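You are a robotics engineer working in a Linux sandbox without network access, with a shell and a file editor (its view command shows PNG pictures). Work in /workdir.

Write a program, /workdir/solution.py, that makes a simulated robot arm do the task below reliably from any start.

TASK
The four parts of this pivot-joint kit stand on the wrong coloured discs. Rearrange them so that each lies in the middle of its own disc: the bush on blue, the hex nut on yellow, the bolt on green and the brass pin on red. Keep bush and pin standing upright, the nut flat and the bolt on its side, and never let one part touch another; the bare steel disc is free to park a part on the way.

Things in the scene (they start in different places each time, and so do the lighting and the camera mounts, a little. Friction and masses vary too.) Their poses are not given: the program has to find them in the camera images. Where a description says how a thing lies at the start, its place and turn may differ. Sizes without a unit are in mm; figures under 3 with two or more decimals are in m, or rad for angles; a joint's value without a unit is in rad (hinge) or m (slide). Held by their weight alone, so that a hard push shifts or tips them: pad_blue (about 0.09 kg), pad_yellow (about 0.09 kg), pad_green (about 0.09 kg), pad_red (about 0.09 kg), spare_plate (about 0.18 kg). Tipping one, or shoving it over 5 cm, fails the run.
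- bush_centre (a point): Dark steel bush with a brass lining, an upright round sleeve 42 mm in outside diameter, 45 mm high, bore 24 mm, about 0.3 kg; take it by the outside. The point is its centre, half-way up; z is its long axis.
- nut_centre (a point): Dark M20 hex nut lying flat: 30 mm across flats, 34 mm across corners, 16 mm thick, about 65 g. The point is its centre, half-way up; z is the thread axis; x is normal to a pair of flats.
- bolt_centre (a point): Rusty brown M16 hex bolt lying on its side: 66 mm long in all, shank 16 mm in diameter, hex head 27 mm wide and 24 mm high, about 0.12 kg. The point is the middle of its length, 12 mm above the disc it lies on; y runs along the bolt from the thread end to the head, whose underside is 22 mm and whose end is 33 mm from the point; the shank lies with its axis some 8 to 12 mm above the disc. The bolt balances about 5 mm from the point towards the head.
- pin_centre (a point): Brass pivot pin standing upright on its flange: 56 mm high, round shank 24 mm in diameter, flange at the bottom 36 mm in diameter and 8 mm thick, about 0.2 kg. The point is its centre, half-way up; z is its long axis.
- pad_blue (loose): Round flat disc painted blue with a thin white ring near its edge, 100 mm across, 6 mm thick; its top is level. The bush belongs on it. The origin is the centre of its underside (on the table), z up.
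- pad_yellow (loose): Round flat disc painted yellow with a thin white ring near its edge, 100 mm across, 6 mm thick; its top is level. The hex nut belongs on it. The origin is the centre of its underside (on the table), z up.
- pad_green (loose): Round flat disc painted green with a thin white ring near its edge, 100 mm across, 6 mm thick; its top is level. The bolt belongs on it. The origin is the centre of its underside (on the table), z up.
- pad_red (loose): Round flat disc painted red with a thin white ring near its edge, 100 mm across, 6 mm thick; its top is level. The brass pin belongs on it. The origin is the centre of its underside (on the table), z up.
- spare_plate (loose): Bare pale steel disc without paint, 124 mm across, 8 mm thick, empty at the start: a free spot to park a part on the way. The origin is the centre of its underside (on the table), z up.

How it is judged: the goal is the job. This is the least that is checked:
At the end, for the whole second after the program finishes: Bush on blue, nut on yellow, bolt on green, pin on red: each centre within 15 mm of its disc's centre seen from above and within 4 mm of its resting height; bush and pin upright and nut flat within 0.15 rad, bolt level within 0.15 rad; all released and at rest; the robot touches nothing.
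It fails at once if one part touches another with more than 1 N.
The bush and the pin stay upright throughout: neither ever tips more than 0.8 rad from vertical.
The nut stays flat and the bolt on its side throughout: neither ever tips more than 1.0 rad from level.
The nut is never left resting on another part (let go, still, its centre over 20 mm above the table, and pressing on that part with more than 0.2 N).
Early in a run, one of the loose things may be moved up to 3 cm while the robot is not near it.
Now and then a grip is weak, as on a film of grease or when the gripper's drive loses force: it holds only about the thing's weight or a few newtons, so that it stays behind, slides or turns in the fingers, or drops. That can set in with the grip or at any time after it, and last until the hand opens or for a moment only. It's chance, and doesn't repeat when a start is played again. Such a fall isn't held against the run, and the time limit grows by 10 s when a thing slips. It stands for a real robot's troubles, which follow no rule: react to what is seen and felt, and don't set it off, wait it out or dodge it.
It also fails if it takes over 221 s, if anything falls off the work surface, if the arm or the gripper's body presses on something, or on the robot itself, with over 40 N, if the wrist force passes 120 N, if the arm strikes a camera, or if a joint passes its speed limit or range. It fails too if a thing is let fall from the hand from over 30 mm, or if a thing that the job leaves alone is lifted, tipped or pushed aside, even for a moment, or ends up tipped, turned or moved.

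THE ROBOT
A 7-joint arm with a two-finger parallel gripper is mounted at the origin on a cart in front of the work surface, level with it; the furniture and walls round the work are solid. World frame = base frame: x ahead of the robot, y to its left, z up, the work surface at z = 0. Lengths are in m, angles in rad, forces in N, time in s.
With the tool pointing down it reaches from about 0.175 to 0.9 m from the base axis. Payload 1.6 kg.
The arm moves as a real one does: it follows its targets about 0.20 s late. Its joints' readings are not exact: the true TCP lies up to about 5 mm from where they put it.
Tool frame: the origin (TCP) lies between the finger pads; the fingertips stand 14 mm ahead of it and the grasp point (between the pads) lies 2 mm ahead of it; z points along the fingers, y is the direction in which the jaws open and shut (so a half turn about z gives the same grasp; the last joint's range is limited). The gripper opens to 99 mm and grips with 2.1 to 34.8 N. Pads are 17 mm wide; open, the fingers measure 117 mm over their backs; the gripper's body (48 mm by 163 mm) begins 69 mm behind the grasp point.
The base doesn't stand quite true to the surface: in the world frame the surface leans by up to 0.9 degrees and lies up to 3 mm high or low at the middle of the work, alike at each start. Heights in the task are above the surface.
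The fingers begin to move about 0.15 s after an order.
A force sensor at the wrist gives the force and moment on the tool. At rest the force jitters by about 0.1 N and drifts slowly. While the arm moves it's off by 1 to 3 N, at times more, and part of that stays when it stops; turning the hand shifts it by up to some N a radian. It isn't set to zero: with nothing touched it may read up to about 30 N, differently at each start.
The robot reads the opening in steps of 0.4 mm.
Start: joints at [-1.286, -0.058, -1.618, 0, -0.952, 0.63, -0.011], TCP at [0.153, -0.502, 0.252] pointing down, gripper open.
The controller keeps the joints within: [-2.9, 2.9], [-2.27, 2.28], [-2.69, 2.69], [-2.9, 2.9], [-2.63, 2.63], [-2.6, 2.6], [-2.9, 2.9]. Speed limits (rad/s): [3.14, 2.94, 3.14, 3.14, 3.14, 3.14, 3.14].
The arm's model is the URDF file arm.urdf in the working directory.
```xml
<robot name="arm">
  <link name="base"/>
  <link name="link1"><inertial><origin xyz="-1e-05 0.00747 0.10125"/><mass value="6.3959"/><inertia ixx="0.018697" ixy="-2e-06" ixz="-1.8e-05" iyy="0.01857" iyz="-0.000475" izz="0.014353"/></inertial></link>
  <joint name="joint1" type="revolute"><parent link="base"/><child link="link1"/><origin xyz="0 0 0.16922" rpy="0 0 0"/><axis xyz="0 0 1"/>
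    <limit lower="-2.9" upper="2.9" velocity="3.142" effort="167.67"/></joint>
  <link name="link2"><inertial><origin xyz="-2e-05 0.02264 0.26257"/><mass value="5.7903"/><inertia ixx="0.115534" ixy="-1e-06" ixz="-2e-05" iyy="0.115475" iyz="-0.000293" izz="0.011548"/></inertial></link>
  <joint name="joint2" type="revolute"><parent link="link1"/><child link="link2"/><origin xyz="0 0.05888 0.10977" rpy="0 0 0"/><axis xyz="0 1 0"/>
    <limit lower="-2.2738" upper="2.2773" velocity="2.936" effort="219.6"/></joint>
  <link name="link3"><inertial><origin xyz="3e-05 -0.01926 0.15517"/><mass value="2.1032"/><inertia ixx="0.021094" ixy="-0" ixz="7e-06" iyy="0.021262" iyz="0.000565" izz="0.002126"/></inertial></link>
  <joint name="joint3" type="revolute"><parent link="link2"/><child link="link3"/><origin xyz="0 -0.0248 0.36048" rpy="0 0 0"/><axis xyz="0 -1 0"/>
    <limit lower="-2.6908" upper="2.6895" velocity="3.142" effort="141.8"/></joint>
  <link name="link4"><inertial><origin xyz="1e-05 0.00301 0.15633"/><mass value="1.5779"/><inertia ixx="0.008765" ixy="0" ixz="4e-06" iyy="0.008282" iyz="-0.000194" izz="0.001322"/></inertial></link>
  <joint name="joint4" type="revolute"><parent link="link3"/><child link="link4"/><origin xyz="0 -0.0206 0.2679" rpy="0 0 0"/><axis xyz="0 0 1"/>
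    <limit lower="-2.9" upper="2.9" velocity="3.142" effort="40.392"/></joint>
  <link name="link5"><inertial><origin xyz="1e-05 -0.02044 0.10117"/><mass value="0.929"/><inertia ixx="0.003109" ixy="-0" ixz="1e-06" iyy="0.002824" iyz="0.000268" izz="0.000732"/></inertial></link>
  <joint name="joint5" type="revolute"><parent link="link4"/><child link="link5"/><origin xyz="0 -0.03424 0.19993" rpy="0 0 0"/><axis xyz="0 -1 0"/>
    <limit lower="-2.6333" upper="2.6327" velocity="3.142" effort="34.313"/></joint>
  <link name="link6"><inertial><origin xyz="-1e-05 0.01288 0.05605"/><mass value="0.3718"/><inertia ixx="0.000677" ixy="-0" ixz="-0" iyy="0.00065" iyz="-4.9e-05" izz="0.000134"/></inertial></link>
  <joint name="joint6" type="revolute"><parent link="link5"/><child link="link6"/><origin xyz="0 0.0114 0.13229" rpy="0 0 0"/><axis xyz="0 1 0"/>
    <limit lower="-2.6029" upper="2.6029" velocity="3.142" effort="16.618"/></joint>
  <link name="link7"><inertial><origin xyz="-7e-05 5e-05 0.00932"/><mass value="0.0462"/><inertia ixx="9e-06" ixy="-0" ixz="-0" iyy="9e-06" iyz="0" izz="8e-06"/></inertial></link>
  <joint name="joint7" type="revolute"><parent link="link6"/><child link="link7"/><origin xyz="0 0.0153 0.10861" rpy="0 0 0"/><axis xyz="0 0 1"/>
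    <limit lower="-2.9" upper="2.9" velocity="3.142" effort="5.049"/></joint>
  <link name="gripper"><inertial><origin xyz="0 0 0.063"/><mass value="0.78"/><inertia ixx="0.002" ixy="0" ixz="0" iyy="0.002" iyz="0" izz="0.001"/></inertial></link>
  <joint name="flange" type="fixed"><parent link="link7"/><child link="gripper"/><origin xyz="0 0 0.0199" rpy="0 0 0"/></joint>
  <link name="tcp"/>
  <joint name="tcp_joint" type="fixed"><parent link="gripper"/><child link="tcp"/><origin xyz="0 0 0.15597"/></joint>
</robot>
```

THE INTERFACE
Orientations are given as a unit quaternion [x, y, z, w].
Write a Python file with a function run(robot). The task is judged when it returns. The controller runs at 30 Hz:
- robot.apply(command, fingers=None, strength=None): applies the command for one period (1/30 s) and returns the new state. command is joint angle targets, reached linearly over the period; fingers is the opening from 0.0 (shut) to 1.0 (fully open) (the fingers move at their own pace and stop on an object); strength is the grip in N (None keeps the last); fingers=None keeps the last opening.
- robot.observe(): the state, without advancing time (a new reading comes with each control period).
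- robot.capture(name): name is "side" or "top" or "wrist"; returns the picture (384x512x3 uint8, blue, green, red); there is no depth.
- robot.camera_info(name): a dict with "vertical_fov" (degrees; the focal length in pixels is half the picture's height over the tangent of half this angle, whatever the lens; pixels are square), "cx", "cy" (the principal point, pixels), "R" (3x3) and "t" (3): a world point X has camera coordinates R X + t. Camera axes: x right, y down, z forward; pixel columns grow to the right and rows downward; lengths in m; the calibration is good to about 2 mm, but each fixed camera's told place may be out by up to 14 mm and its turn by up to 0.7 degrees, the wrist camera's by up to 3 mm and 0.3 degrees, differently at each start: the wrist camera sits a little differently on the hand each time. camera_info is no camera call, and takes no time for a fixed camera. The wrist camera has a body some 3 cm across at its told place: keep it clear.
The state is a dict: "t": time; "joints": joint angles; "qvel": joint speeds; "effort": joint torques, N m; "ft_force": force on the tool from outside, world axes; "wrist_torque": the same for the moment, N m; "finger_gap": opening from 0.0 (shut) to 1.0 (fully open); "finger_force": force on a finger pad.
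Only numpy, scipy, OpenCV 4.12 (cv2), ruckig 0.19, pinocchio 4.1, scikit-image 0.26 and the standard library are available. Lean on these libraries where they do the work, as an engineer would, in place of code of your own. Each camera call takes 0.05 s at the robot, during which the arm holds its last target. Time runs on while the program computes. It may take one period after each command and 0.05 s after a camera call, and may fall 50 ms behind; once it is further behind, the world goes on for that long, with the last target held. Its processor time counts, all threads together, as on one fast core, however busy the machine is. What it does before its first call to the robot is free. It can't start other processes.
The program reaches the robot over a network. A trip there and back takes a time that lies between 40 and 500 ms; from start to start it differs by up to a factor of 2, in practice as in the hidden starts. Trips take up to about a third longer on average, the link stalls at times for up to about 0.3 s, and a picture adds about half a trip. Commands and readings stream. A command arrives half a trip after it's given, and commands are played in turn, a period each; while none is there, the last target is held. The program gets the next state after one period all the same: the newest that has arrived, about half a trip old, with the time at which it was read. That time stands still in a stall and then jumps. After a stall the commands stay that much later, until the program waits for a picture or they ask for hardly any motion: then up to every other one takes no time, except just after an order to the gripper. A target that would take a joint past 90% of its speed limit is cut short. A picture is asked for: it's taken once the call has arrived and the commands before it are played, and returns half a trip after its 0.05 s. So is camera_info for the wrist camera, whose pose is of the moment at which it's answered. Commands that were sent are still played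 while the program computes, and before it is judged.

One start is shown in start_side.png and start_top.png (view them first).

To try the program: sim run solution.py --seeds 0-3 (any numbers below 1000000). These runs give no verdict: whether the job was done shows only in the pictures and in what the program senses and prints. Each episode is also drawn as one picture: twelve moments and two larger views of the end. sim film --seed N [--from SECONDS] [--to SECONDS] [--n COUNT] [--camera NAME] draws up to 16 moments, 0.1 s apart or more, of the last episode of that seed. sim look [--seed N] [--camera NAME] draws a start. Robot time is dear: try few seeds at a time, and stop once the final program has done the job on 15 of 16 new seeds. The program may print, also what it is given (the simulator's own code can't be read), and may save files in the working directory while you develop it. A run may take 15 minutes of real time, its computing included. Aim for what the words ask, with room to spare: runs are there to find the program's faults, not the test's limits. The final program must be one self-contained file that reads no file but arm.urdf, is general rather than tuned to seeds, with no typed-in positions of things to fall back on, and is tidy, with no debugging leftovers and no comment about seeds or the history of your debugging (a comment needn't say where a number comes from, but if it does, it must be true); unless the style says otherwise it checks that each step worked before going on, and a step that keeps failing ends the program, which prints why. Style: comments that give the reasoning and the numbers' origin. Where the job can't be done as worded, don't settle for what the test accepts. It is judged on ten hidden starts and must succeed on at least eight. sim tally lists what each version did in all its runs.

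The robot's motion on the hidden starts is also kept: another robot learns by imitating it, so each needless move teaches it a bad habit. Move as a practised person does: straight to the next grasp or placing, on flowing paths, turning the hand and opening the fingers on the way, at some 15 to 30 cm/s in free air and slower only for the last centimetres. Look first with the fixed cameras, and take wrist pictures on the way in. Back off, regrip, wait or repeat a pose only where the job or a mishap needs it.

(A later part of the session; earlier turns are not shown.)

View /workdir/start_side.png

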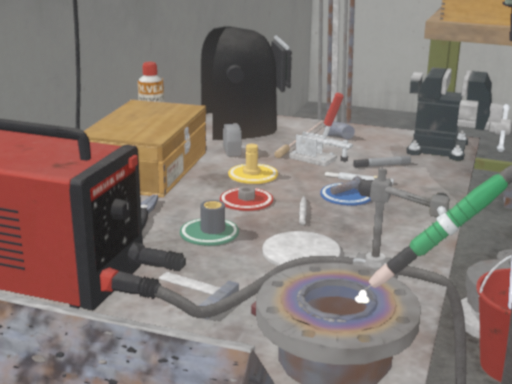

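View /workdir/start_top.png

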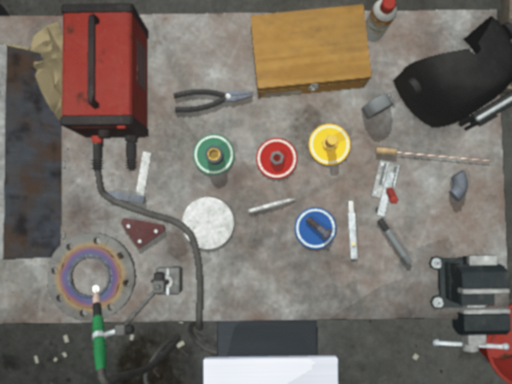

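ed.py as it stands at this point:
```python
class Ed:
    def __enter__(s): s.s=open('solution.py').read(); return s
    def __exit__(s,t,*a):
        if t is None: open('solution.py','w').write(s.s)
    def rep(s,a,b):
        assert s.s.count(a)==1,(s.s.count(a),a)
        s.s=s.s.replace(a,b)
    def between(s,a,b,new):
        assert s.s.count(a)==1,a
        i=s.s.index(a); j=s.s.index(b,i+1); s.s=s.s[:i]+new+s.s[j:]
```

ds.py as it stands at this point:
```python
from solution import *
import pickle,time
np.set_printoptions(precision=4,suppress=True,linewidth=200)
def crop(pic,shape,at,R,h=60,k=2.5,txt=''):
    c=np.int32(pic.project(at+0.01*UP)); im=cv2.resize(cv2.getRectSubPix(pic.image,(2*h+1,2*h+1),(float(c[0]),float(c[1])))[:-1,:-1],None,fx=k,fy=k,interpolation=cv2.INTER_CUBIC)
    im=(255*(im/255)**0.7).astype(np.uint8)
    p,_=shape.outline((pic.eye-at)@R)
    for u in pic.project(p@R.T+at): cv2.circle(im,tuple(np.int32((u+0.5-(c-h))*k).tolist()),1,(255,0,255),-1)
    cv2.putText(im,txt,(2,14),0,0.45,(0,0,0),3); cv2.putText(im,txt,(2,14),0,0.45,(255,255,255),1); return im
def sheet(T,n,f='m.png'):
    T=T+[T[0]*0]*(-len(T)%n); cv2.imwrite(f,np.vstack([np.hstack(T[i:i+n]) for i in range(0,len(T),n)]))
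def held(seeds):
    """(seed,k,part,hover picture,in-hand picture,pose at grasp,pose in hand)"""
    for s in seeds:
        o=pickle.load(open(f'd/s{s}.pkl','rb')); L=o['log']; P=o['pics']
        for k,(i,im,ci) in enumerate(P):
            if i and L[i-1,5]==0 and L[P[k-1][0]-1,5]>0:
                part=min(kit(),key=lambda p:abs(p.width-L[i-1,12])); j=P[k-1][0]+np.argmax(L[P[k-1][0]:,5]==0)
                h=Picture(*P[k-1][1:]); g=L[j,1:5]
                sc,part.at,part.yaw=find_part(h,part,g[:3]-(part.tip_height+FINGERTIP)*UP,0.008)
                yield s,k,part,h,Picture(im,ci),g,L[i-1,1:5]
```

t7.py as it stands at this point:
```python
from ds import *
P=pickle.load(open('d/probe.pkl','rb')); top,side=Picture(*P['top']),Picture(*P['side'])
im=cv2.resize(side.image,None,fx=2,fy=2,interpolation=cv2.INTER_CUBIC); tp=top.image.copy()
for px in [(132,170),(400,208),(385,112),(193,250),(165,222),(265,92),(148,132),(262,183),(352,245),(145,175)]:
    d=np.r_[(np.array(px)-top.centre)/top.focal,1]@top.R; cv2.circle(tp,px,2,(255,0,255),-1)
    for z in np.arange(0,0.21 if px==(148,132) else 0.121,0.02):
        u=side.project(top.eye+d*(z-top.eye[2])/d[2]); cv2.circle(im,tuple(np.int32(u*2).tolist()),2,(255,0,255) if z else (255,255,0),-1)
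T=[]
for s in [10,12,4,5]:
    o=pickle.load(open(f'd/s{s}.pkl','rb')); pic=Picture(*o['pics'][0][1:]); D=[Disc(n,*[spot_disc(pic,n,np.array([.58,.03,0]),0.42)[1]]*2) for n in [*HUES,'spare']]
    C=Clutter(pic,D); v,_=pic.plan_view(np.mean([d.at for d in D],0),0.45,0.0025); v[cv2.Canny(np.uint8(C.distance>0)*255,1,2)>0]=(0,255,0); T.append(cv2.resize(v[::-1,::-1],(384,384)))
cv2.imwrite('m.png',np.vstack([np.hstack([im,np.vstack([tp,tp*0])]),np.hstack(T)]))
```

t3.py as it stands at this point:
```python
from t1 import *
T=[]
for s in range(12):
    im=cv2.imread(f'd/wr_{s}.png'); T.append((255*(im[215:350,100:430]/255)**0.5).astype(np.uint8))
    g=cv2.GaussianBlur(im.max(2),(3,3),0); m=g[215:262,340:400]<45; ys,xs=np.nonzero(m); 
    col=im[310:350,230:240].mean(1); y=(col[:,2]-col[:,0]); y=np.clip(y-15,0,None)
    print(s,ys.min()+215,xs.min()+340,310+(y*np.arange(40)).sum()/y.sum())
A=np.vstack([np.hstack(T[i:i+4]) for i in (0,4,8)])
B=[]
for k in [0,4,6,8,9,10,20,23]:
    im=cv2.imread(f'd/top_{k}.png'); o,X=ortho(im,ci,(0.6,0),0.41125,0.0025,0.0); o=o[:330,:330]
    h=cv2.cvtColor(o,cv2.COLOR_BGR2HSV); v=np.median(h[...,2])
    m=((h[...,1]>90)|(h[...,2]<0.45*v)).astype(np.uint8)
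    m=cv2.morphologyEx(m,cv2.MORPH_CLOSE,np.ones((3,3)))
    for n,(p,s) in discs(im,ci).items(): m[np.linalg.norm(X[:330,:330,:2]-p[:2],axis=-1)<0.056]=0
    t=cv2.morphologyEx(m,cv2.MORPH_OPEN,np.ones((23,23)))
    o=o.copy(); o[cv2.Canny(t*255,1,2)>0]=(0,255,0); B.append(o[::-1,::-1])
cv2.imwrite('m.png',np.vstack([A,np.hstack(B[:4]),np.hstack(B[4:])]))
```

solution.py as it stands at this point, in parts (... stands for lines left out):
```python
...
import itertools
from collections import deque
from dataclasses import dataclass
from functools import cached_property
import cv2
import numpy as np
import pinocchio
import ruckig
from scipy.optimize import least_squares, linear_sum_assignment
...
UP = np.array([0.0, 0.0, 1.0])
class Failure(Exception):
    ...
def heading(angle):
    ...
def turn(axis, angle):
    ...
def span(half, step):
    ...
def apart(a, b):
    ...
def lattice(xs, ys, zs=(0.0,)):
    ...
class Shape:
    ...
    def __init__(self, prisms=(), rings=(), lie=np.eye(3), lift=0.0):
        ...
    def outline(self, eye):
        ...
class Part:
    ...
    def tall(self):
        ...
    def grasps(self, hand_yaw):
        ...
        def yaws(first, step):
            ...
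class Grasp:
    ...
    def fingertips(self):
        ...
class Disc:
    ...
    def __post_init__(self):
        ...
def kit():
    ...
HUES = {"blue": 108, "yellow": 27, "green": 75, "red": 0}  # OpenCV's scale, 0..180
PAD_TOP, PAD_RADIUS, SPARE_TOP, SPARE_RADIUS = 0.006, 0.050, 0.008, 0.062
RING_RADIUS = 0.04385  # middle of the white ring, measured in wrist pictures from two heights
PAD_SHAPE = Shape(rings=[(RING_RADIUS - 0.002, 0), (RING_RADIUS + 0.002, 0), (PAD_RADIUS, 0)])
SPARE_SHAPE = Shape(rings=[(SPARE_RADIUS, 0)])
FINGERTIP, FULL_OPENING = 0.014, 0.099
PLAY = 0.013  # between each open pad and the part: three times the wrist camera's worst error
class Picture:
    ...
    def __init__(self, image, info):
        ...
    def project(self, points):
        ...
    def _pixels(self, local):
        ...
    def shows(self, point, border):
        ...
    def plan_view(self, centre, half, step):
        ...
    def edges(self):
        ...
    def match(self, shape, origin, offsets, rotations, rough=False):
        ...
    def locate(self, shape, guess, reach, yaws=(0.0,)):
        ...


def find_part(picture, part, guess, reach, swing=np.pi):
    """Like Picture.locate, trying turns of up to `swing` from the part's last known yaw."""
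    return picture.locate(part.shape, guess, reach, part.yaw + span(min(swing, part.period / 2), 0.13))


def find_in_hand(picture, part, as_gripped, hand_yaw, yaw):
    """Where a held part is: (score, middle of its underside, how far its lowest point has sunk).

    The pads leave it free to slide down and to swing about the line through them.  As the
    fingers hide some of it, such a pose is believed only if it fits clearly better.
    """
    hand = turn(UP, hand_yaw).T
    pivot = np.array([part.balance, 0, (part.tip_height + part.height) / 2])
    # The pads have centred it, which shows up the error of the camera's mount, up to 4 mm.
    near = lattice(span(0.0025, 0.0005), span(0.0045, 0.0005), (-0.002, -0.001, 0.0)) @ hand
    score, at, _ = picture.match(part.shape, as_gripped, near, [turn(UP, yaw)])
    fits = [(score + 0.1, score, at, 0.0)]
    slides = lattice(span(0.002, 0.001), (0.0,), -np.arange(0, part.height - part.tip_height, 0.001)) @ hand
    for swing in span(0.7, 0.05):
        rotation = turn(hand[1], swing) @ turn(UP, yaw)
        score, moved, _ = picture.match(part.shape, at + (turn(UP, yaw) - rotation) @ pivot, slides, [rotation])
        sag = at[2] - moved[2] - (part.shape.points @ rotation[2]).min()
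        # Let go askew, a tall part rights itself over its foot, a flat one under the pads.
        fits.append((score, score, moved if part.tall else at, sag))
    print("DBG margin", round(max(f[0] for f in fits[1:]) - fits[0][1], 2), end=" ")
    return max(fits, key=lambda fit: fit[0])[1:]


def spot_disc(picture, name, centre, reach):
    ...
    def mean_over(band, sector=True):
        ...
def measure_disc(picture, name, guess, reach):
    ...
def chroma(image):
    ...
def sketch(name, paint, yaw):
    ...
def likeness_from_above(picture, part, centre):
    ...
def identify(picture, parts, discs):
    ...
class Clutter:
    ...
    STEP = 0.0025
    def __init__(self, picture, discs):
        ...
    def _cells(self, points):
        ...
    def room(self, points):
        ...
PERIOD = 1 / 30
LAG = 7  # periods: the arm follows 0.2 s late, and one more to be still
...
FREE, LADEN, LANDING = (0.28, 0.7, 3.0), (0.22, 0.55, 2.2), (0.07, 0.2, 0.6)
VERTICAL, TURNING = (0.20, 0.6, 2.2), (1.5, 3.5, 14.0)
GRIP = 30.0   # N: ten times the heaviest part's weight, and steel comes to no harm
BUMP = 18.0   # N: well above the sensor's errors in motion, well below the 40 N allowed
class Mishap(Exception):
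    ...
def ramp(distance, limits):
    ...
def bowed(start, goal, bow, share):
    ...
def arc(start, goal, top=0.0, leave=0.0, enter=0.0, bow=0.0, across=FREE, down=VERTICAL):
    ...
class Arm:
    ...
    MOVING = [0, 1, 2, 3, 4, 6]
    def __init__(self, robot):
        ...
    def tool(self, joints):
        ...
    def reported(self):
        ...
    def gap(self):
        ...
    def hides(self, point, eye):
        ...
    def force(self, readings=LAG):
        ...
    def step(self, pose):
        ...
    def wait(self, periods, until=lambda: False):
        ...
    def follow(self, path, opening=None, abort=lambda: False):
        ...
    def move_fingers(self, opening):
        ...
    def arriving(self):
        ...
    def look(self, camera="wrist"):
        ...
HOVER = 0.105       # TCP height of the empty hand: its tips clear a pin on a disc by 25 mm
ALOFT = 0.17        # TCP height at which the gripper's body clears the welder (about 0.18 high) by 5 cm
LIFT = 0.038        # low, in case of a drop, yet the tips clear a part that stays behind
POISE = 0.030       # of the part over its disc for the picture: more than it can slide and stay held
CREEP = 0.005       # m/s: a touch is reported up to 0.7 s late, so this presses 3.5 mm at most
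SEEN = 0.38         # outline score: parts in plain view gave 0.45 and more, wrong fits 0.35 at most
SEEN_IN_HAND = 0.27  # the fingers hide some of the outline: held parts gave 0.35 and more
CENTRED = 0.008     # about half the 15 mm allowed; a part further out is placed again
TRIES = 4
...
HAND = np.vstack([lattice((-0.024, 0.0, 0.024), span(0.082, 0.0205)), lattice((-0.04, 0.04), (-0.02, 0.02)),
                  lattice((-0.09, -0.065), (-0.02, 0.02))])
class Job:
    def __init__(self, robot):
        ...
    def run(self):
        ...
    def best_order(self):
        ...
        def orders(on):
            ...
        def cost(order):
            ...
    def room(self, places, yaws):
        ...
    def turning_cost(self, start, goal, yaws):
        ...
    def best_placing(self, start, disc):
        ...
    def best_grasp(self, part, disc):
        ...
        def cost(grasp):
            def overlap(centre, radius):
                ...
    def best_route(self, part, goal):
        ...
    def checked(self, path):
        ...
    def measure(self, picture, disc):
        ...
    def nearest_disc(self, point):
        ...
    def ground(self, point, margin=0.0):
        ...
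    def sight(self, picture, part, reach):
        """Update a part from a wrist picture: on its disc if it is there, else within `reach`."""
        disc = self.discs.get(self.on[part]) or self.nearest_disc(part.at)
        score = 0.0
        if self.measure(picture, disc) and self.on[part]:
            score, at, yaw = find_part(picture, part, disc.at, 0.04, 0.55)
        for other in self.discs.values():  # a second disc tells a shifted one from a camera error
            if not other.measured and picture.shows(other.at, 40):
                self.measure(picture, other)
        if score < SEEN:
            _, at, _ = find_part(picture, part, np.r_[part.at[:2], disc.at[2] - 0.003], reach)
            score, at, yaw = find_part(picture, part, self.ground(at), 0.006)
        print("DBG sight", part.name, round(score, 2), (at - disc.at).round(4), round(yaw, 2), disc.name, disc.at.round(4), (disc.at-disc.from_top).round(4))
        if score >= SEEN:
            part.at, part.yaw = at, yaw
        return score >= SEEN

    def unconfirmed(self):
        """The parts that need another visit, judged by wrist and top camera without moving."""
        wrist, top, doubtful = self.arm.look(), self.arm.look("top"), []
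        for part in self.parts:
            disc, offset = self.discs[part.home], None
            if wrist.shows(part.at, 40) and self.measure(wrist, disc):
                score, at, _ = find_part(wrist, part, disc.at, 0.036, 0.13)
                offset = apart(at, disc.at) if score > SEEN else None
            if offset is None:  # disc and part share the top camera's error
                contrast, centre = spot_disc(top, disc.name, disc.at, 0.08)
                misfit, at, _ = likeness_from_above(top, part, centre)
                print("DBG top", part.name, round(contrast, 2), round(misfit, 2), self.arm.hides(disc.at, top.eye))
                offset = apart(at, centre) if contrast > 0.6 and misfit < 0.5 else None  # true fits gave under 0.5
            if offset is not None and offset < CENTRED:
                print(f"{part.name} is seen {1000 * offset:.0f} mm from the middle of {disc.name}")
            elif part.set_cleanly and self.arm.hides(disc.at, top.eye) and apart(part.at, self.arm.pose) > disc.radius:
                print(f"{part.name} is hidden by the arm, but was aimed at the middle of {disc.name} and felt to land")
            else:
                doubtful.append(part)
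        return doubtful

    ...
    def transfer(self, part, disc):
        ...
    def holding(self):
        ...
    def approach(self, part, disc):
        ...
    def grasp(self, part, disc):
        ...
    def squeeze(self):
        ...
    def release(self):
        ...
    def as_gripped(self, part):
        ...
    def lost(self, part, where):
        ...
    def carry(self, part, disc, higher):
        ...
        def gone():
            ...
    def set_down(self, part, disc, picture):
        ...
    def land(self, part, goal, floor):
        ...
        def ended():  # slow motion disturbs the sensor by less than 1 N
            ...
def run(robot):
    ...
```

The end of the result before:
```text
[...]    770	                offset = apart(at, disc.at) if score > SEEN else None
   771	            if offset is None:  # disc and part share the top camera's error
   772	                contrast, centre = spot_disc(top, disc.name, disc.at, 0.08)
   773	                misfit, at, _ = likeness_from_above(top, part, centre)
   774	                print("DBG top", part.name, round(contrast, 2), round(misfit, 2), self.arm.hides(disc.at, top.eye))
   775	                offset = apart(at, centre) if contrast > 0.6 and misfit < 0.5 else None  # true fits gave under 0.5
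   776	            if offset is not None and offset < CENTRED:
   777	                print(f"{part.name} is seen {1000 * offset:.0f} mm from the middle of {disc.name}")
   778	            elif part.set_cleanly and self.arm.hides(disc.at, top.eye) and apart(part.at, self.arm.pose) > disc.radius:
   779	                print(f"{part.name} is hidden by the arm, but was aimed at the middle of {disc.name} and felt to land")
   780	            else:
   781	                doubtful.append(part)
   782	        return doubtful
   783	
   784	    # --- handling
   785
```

```bash
cd /workdir; python - <<'E'
from ed import Ed
with Ed() as e:
    e.rep('''def find_in_hand(''','''def find_leaning(picture, part, guess, yaw):
    """Fit a part that may have landed half on a rim: (score, the point under its gripped section)."""
    leans = [turn(heading(a), tilt) @ turn(UP, yaw) for a in np.arange(12) * np.pi / 6 for tilt in (0.1, 0.2, 0.3, 0.4)]
    wide, fine = span(0.018, 0.0015), span(0.0015, 0.0005)
    _, at, i = picture.match(part.shape, guess + 0.003 * UP, lattice(wide, wide), leans, True)
    score, at, _ = picture.match(part.shape, at, lattice(fine, fine), [leans[i]])
    return score, np.r_[at[:2] + leans[i][:2, 2] * (part.tip_height + part.height) / 2, at[2]]


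def find_in_hand(''')
    e.rep('''            score, at, yaw = find_part(picture, part, self.ground(at), 0.006)
''','''            score, at, yaw = find_part(picture, part, self.ground(at), 0.006)
            leaning = find_leaning(picture, part, at, yaw)
            print("DBG lean", round(score, 2), round(leaning[0], 2), end=" ")
            if leaning[0] > score + 0.06:  # more freedom always fits a little better
                score, at = leaning
''')
    e.rep('''                misfit, at, _ = likeness_from_above(top, part, centre)
''','''                misfit, at, _ = likeness_from_above(top, part, centre)
                if part.tall:  # a flat sketch of it is off by its parallax
                    at = find_part(top, part, at, 0.006)[1]
''')
    e.rep('''            elif part.set_cleanly and self.arm.hides(disc.at, top.eye) and apart(part.at, self.arm.pose) > disc.radius:
''','''            elif (offset is None and part.set_cleanly and self.arm.hides(disc.at, top.eye)
                  and apart(part.at, self.arm.pose) > disc.radius):
''')
E
for s in $(seq 32 91); do p=$(sim look --seed $s --camera top | awk '{print $2}'); mv $p d/top_$s.png; done
cat > t8.py <<'E'
from ds import *
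ci=pickle.load(open('d/probe.pkl','rb'))['top'][1]; R=[];T=[]
for k in range(92):
    pic=Picture(cv2.imread(f'd/top_{k}.png'),ci); parts=kit(); D={n:spot_disc(pic,n,np.array([.58,.03,0]),0.42) for n in [*HUES,'spare']}
    M=np.array([[likeness_from_above(pic,p,D[n][1])[0] for n in HUES] for p in parts])
    c=sorted((np.log(M[list(q),range(4)]).sum(),q) for q in itertools.permutations(range(4)))
    J=Job.__new__(Job); J.top_error=np.zeros(3); J.clutter=Clutter(pic,[Disc(n,p,p) for n,(s,p) in D.items()])
    y=np.pi+span(2.3,0.1); room=[J.room(p[None],y[:,None])[:,0] for s,p in D.values()]
    R.append([k,min(D[n][0] for n in HUES),D['spare'][0],c[1][0]-c[0][0],M[list(c[0][1]),range(4)].max(),min(r.max() for r in room),min(apart(a[1],b[1]) for a,b in itertools.combinations(D.values(),2)),*D['spare'][1][:2]]); T.append(c[0][1])
R=np.array(R); print(R.min(0),R.max(0),R.argmin(0),sep='\n'); import collections; print(collections.Counter(T)); print(R[np.argsort(R[:,5])[:6]])
# how far the best wrong fit lies behind the right one in hover pictures
for s,k,part,h,pic,g,p in held([0,1,2,3,4,5,10,12]):
    o=lattice(span(.04,.002),span(.04,.002)); far=np.linalg.norm(o,axis=1)>0.005; rs=[turn(UP,part.yaw+0.06+a) for a in span(min(.55,part.period/2),.13)]
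    a=h.match(part.shape,part.at+[.001,.001,0],o[~far],rs,True)[0]; b=h.match(part.shape,part.at+[.001,.001,0],o[far],rs,True)
    if a-b[0]<0.12: print(s,k,part.name,round(a,2),round(b[0],2),b[1]-part.at)
E
OMP_NUM_THREADS=1 python t8.py
```

```text
[ 0.      0.0612  0.229   0.1097  0.1429  0.0125  0.117   0.4436 -0.1716]
[91.      0.8622  0.4358  3.6642  0.6232  0.0899  0.1694  0.72    0.2516]
[ 0 71 87 71 47 39 81 36 40]
Counter({(2, 3, 0, 1): 29, (3, 2, 1, 0): 23, (2, 3, 1, 0): 23, (3, 2, 0, 1): 16, (0, 2, 1, 3): 1})
[[39.      0.8112  0.4044  2.9035  0.4099  0.0125  0.1367  0.5308  0.0416]
 [65.      0.7704  0.4028  1.4396  0.3674  0.0135  0.133   0.5196  0.1136]
 [55.      0.8367  0.3085  1.7868  0.2866  0.015   0.1535  0.624   0.2512]
 [21.      0.7755  0.3665  2.8406  0.4562  0.0165  0.1316  0.6508 -0.1244]
 [76.      0.8112  0.2852  1.2749  0.2911  0.0175  0.1304  0.6948  0.1704]
 [28.      0.8265  0.3867  2.8576  0.3012  0.018   0.1505  0.6372 -0.1216]]
0 2 nut 0.32 0.25 [ 0.001 -0.005  0.   ]
0 4 bolt 0.26 0.23 [ 0.007 -0.001  0.   ]
0 6 nut 0.22 0.16 [-0.005 -0.003  0.   ]
1 8 bolt 0.27 0.23 [ 0.007 -0.001  0.   ]
1 10 nut 0.21 0.14 [0.007 0.001 0.   ]
2 8 bolt 0.27 0.21 [-0.003 -0.009  0.   ]
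2 10 nut 0.26 0.23 [ 0.001 -0.005  0.   ]
3 2 bolt 0.28 0.22 [ 0.001 -0.005  0.   ]
3 6 bolt 0.24 0.17 [-0.001  0.009  0.   ]
3 8 nut 0.27 0.17 [-0.017  0.027  0.   ]
3 12 nut 0.23 0.16 [-0.003 -0.003  0.   ]
4 6 nut 0.26 0.17 [ 0.003 -0.005  0.   ]
4 8 bolt 0.27 0.17 [-0.011 -0.009  0.   ]
4 12 bolt 0.26 0.17 [0.021 0.021 0.   ]
5 5 bolt 0.28 0.22 [ 0.009 -0.003  0.   ]
5 7 nut 0.23 0.15 [ 0.001 -0.005  0.   ]
10 2 nut 0.29 0.18 [-0.005  0.005  0.   ]
10 6 nut 0.25 0.15 [-0.005  0.003  0.   ]
10 8 bush 0.06 0.15 [ 0.017 -0.035  0.   ]
10 12 bolt 0.27 0.19 [-0.011 -0.001  0.   ]
12 2 bolt 0.28 0.18 [-0.005 -0.009  0.   ]
12 6 bolt 0.26 0.14 [0.005 0.009 0.   ]
12 8 nut 0.32 0.22 [-0.001 -0.005  0.   ]
12 12 nut 0.26 0.16 [-0.005  0.005  0.   ]
```

```bash
cd /workdir; cat > t9.py <<'E'
from ds import *
ci=pickle.load(open('d/probe.pkl','rb'))['top'][1]
sheet([cv2.imread(f'd/top_{k}.png') for k in (71,87,47,39,65,81)],3)
R={n:[] for n in HUES}
for k in range(92):
    pic=Picture(cv2.imread(f'd/top_{k}.png'),ci)
    for n in HUES:
        s,p=spot_disc(pic,n,np.array([.58,.03,0]),0.42); v,pl=pic.plan_view(p,.04,.002); r=np.linalg.norm(pl-p,axis=2)
        h=np.median(cv2.cvtColor(v,cv2.COLOR_BGR2HSV)[(r>.028)&(r<.038)].astype(float),0); 
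        c=np.median(v[(r>.028)&(r<.038)],0); h=cv2.cvtColor(np.uint8([[c]]),cv2.COLOR_BGR2HSV)[0,0].astype(float); h[0]=(h[0]+20)%180-20
        if s>.6: R[n].append(np.r_[h,s])
        if s<.7: print(k,n,s,h,p)
for n in R: print(n,np.min(R[n],0),np.median(R[n],0),np.max(R[n],0))
E
OMP_NUM_THREADS=1 python t9.py
```

View /workdir/m.png

```text
10 green 0.6989795565605164 [ 75. 106. 159.] [ 0.5512 -0.1     0.006 ]
41 green 0.6428571343421936 [ 73.  76. 150.] [0.628 0.074 0.006]
71 green 0.06122448667883873 [ 23.  23. 136.] [ 0.488 -0.052  0.006]
81 green 0.6989795565605164 [ 76.  97. 134.] [0.66  0.004 0.006]
blue [107.     139.     153.       0.7806] [108.     179.     191.5      0.8571] [110.     188.     229.       0.9847]
yellow [ 21.     168.     202.       0.8265] [ 27.     187.     243.       0.9286] [ 30. 201. 254.   1.]
green [ 73.      76.     119.       0.6429] [ 76.     114.     149.       0.7857] [ 79.     125.     193.       0.8622]
red [  1.     175.     175.       0.8469] [  1.     202.     204.5      0.9235] [  2. 208. 243.   1.]
```

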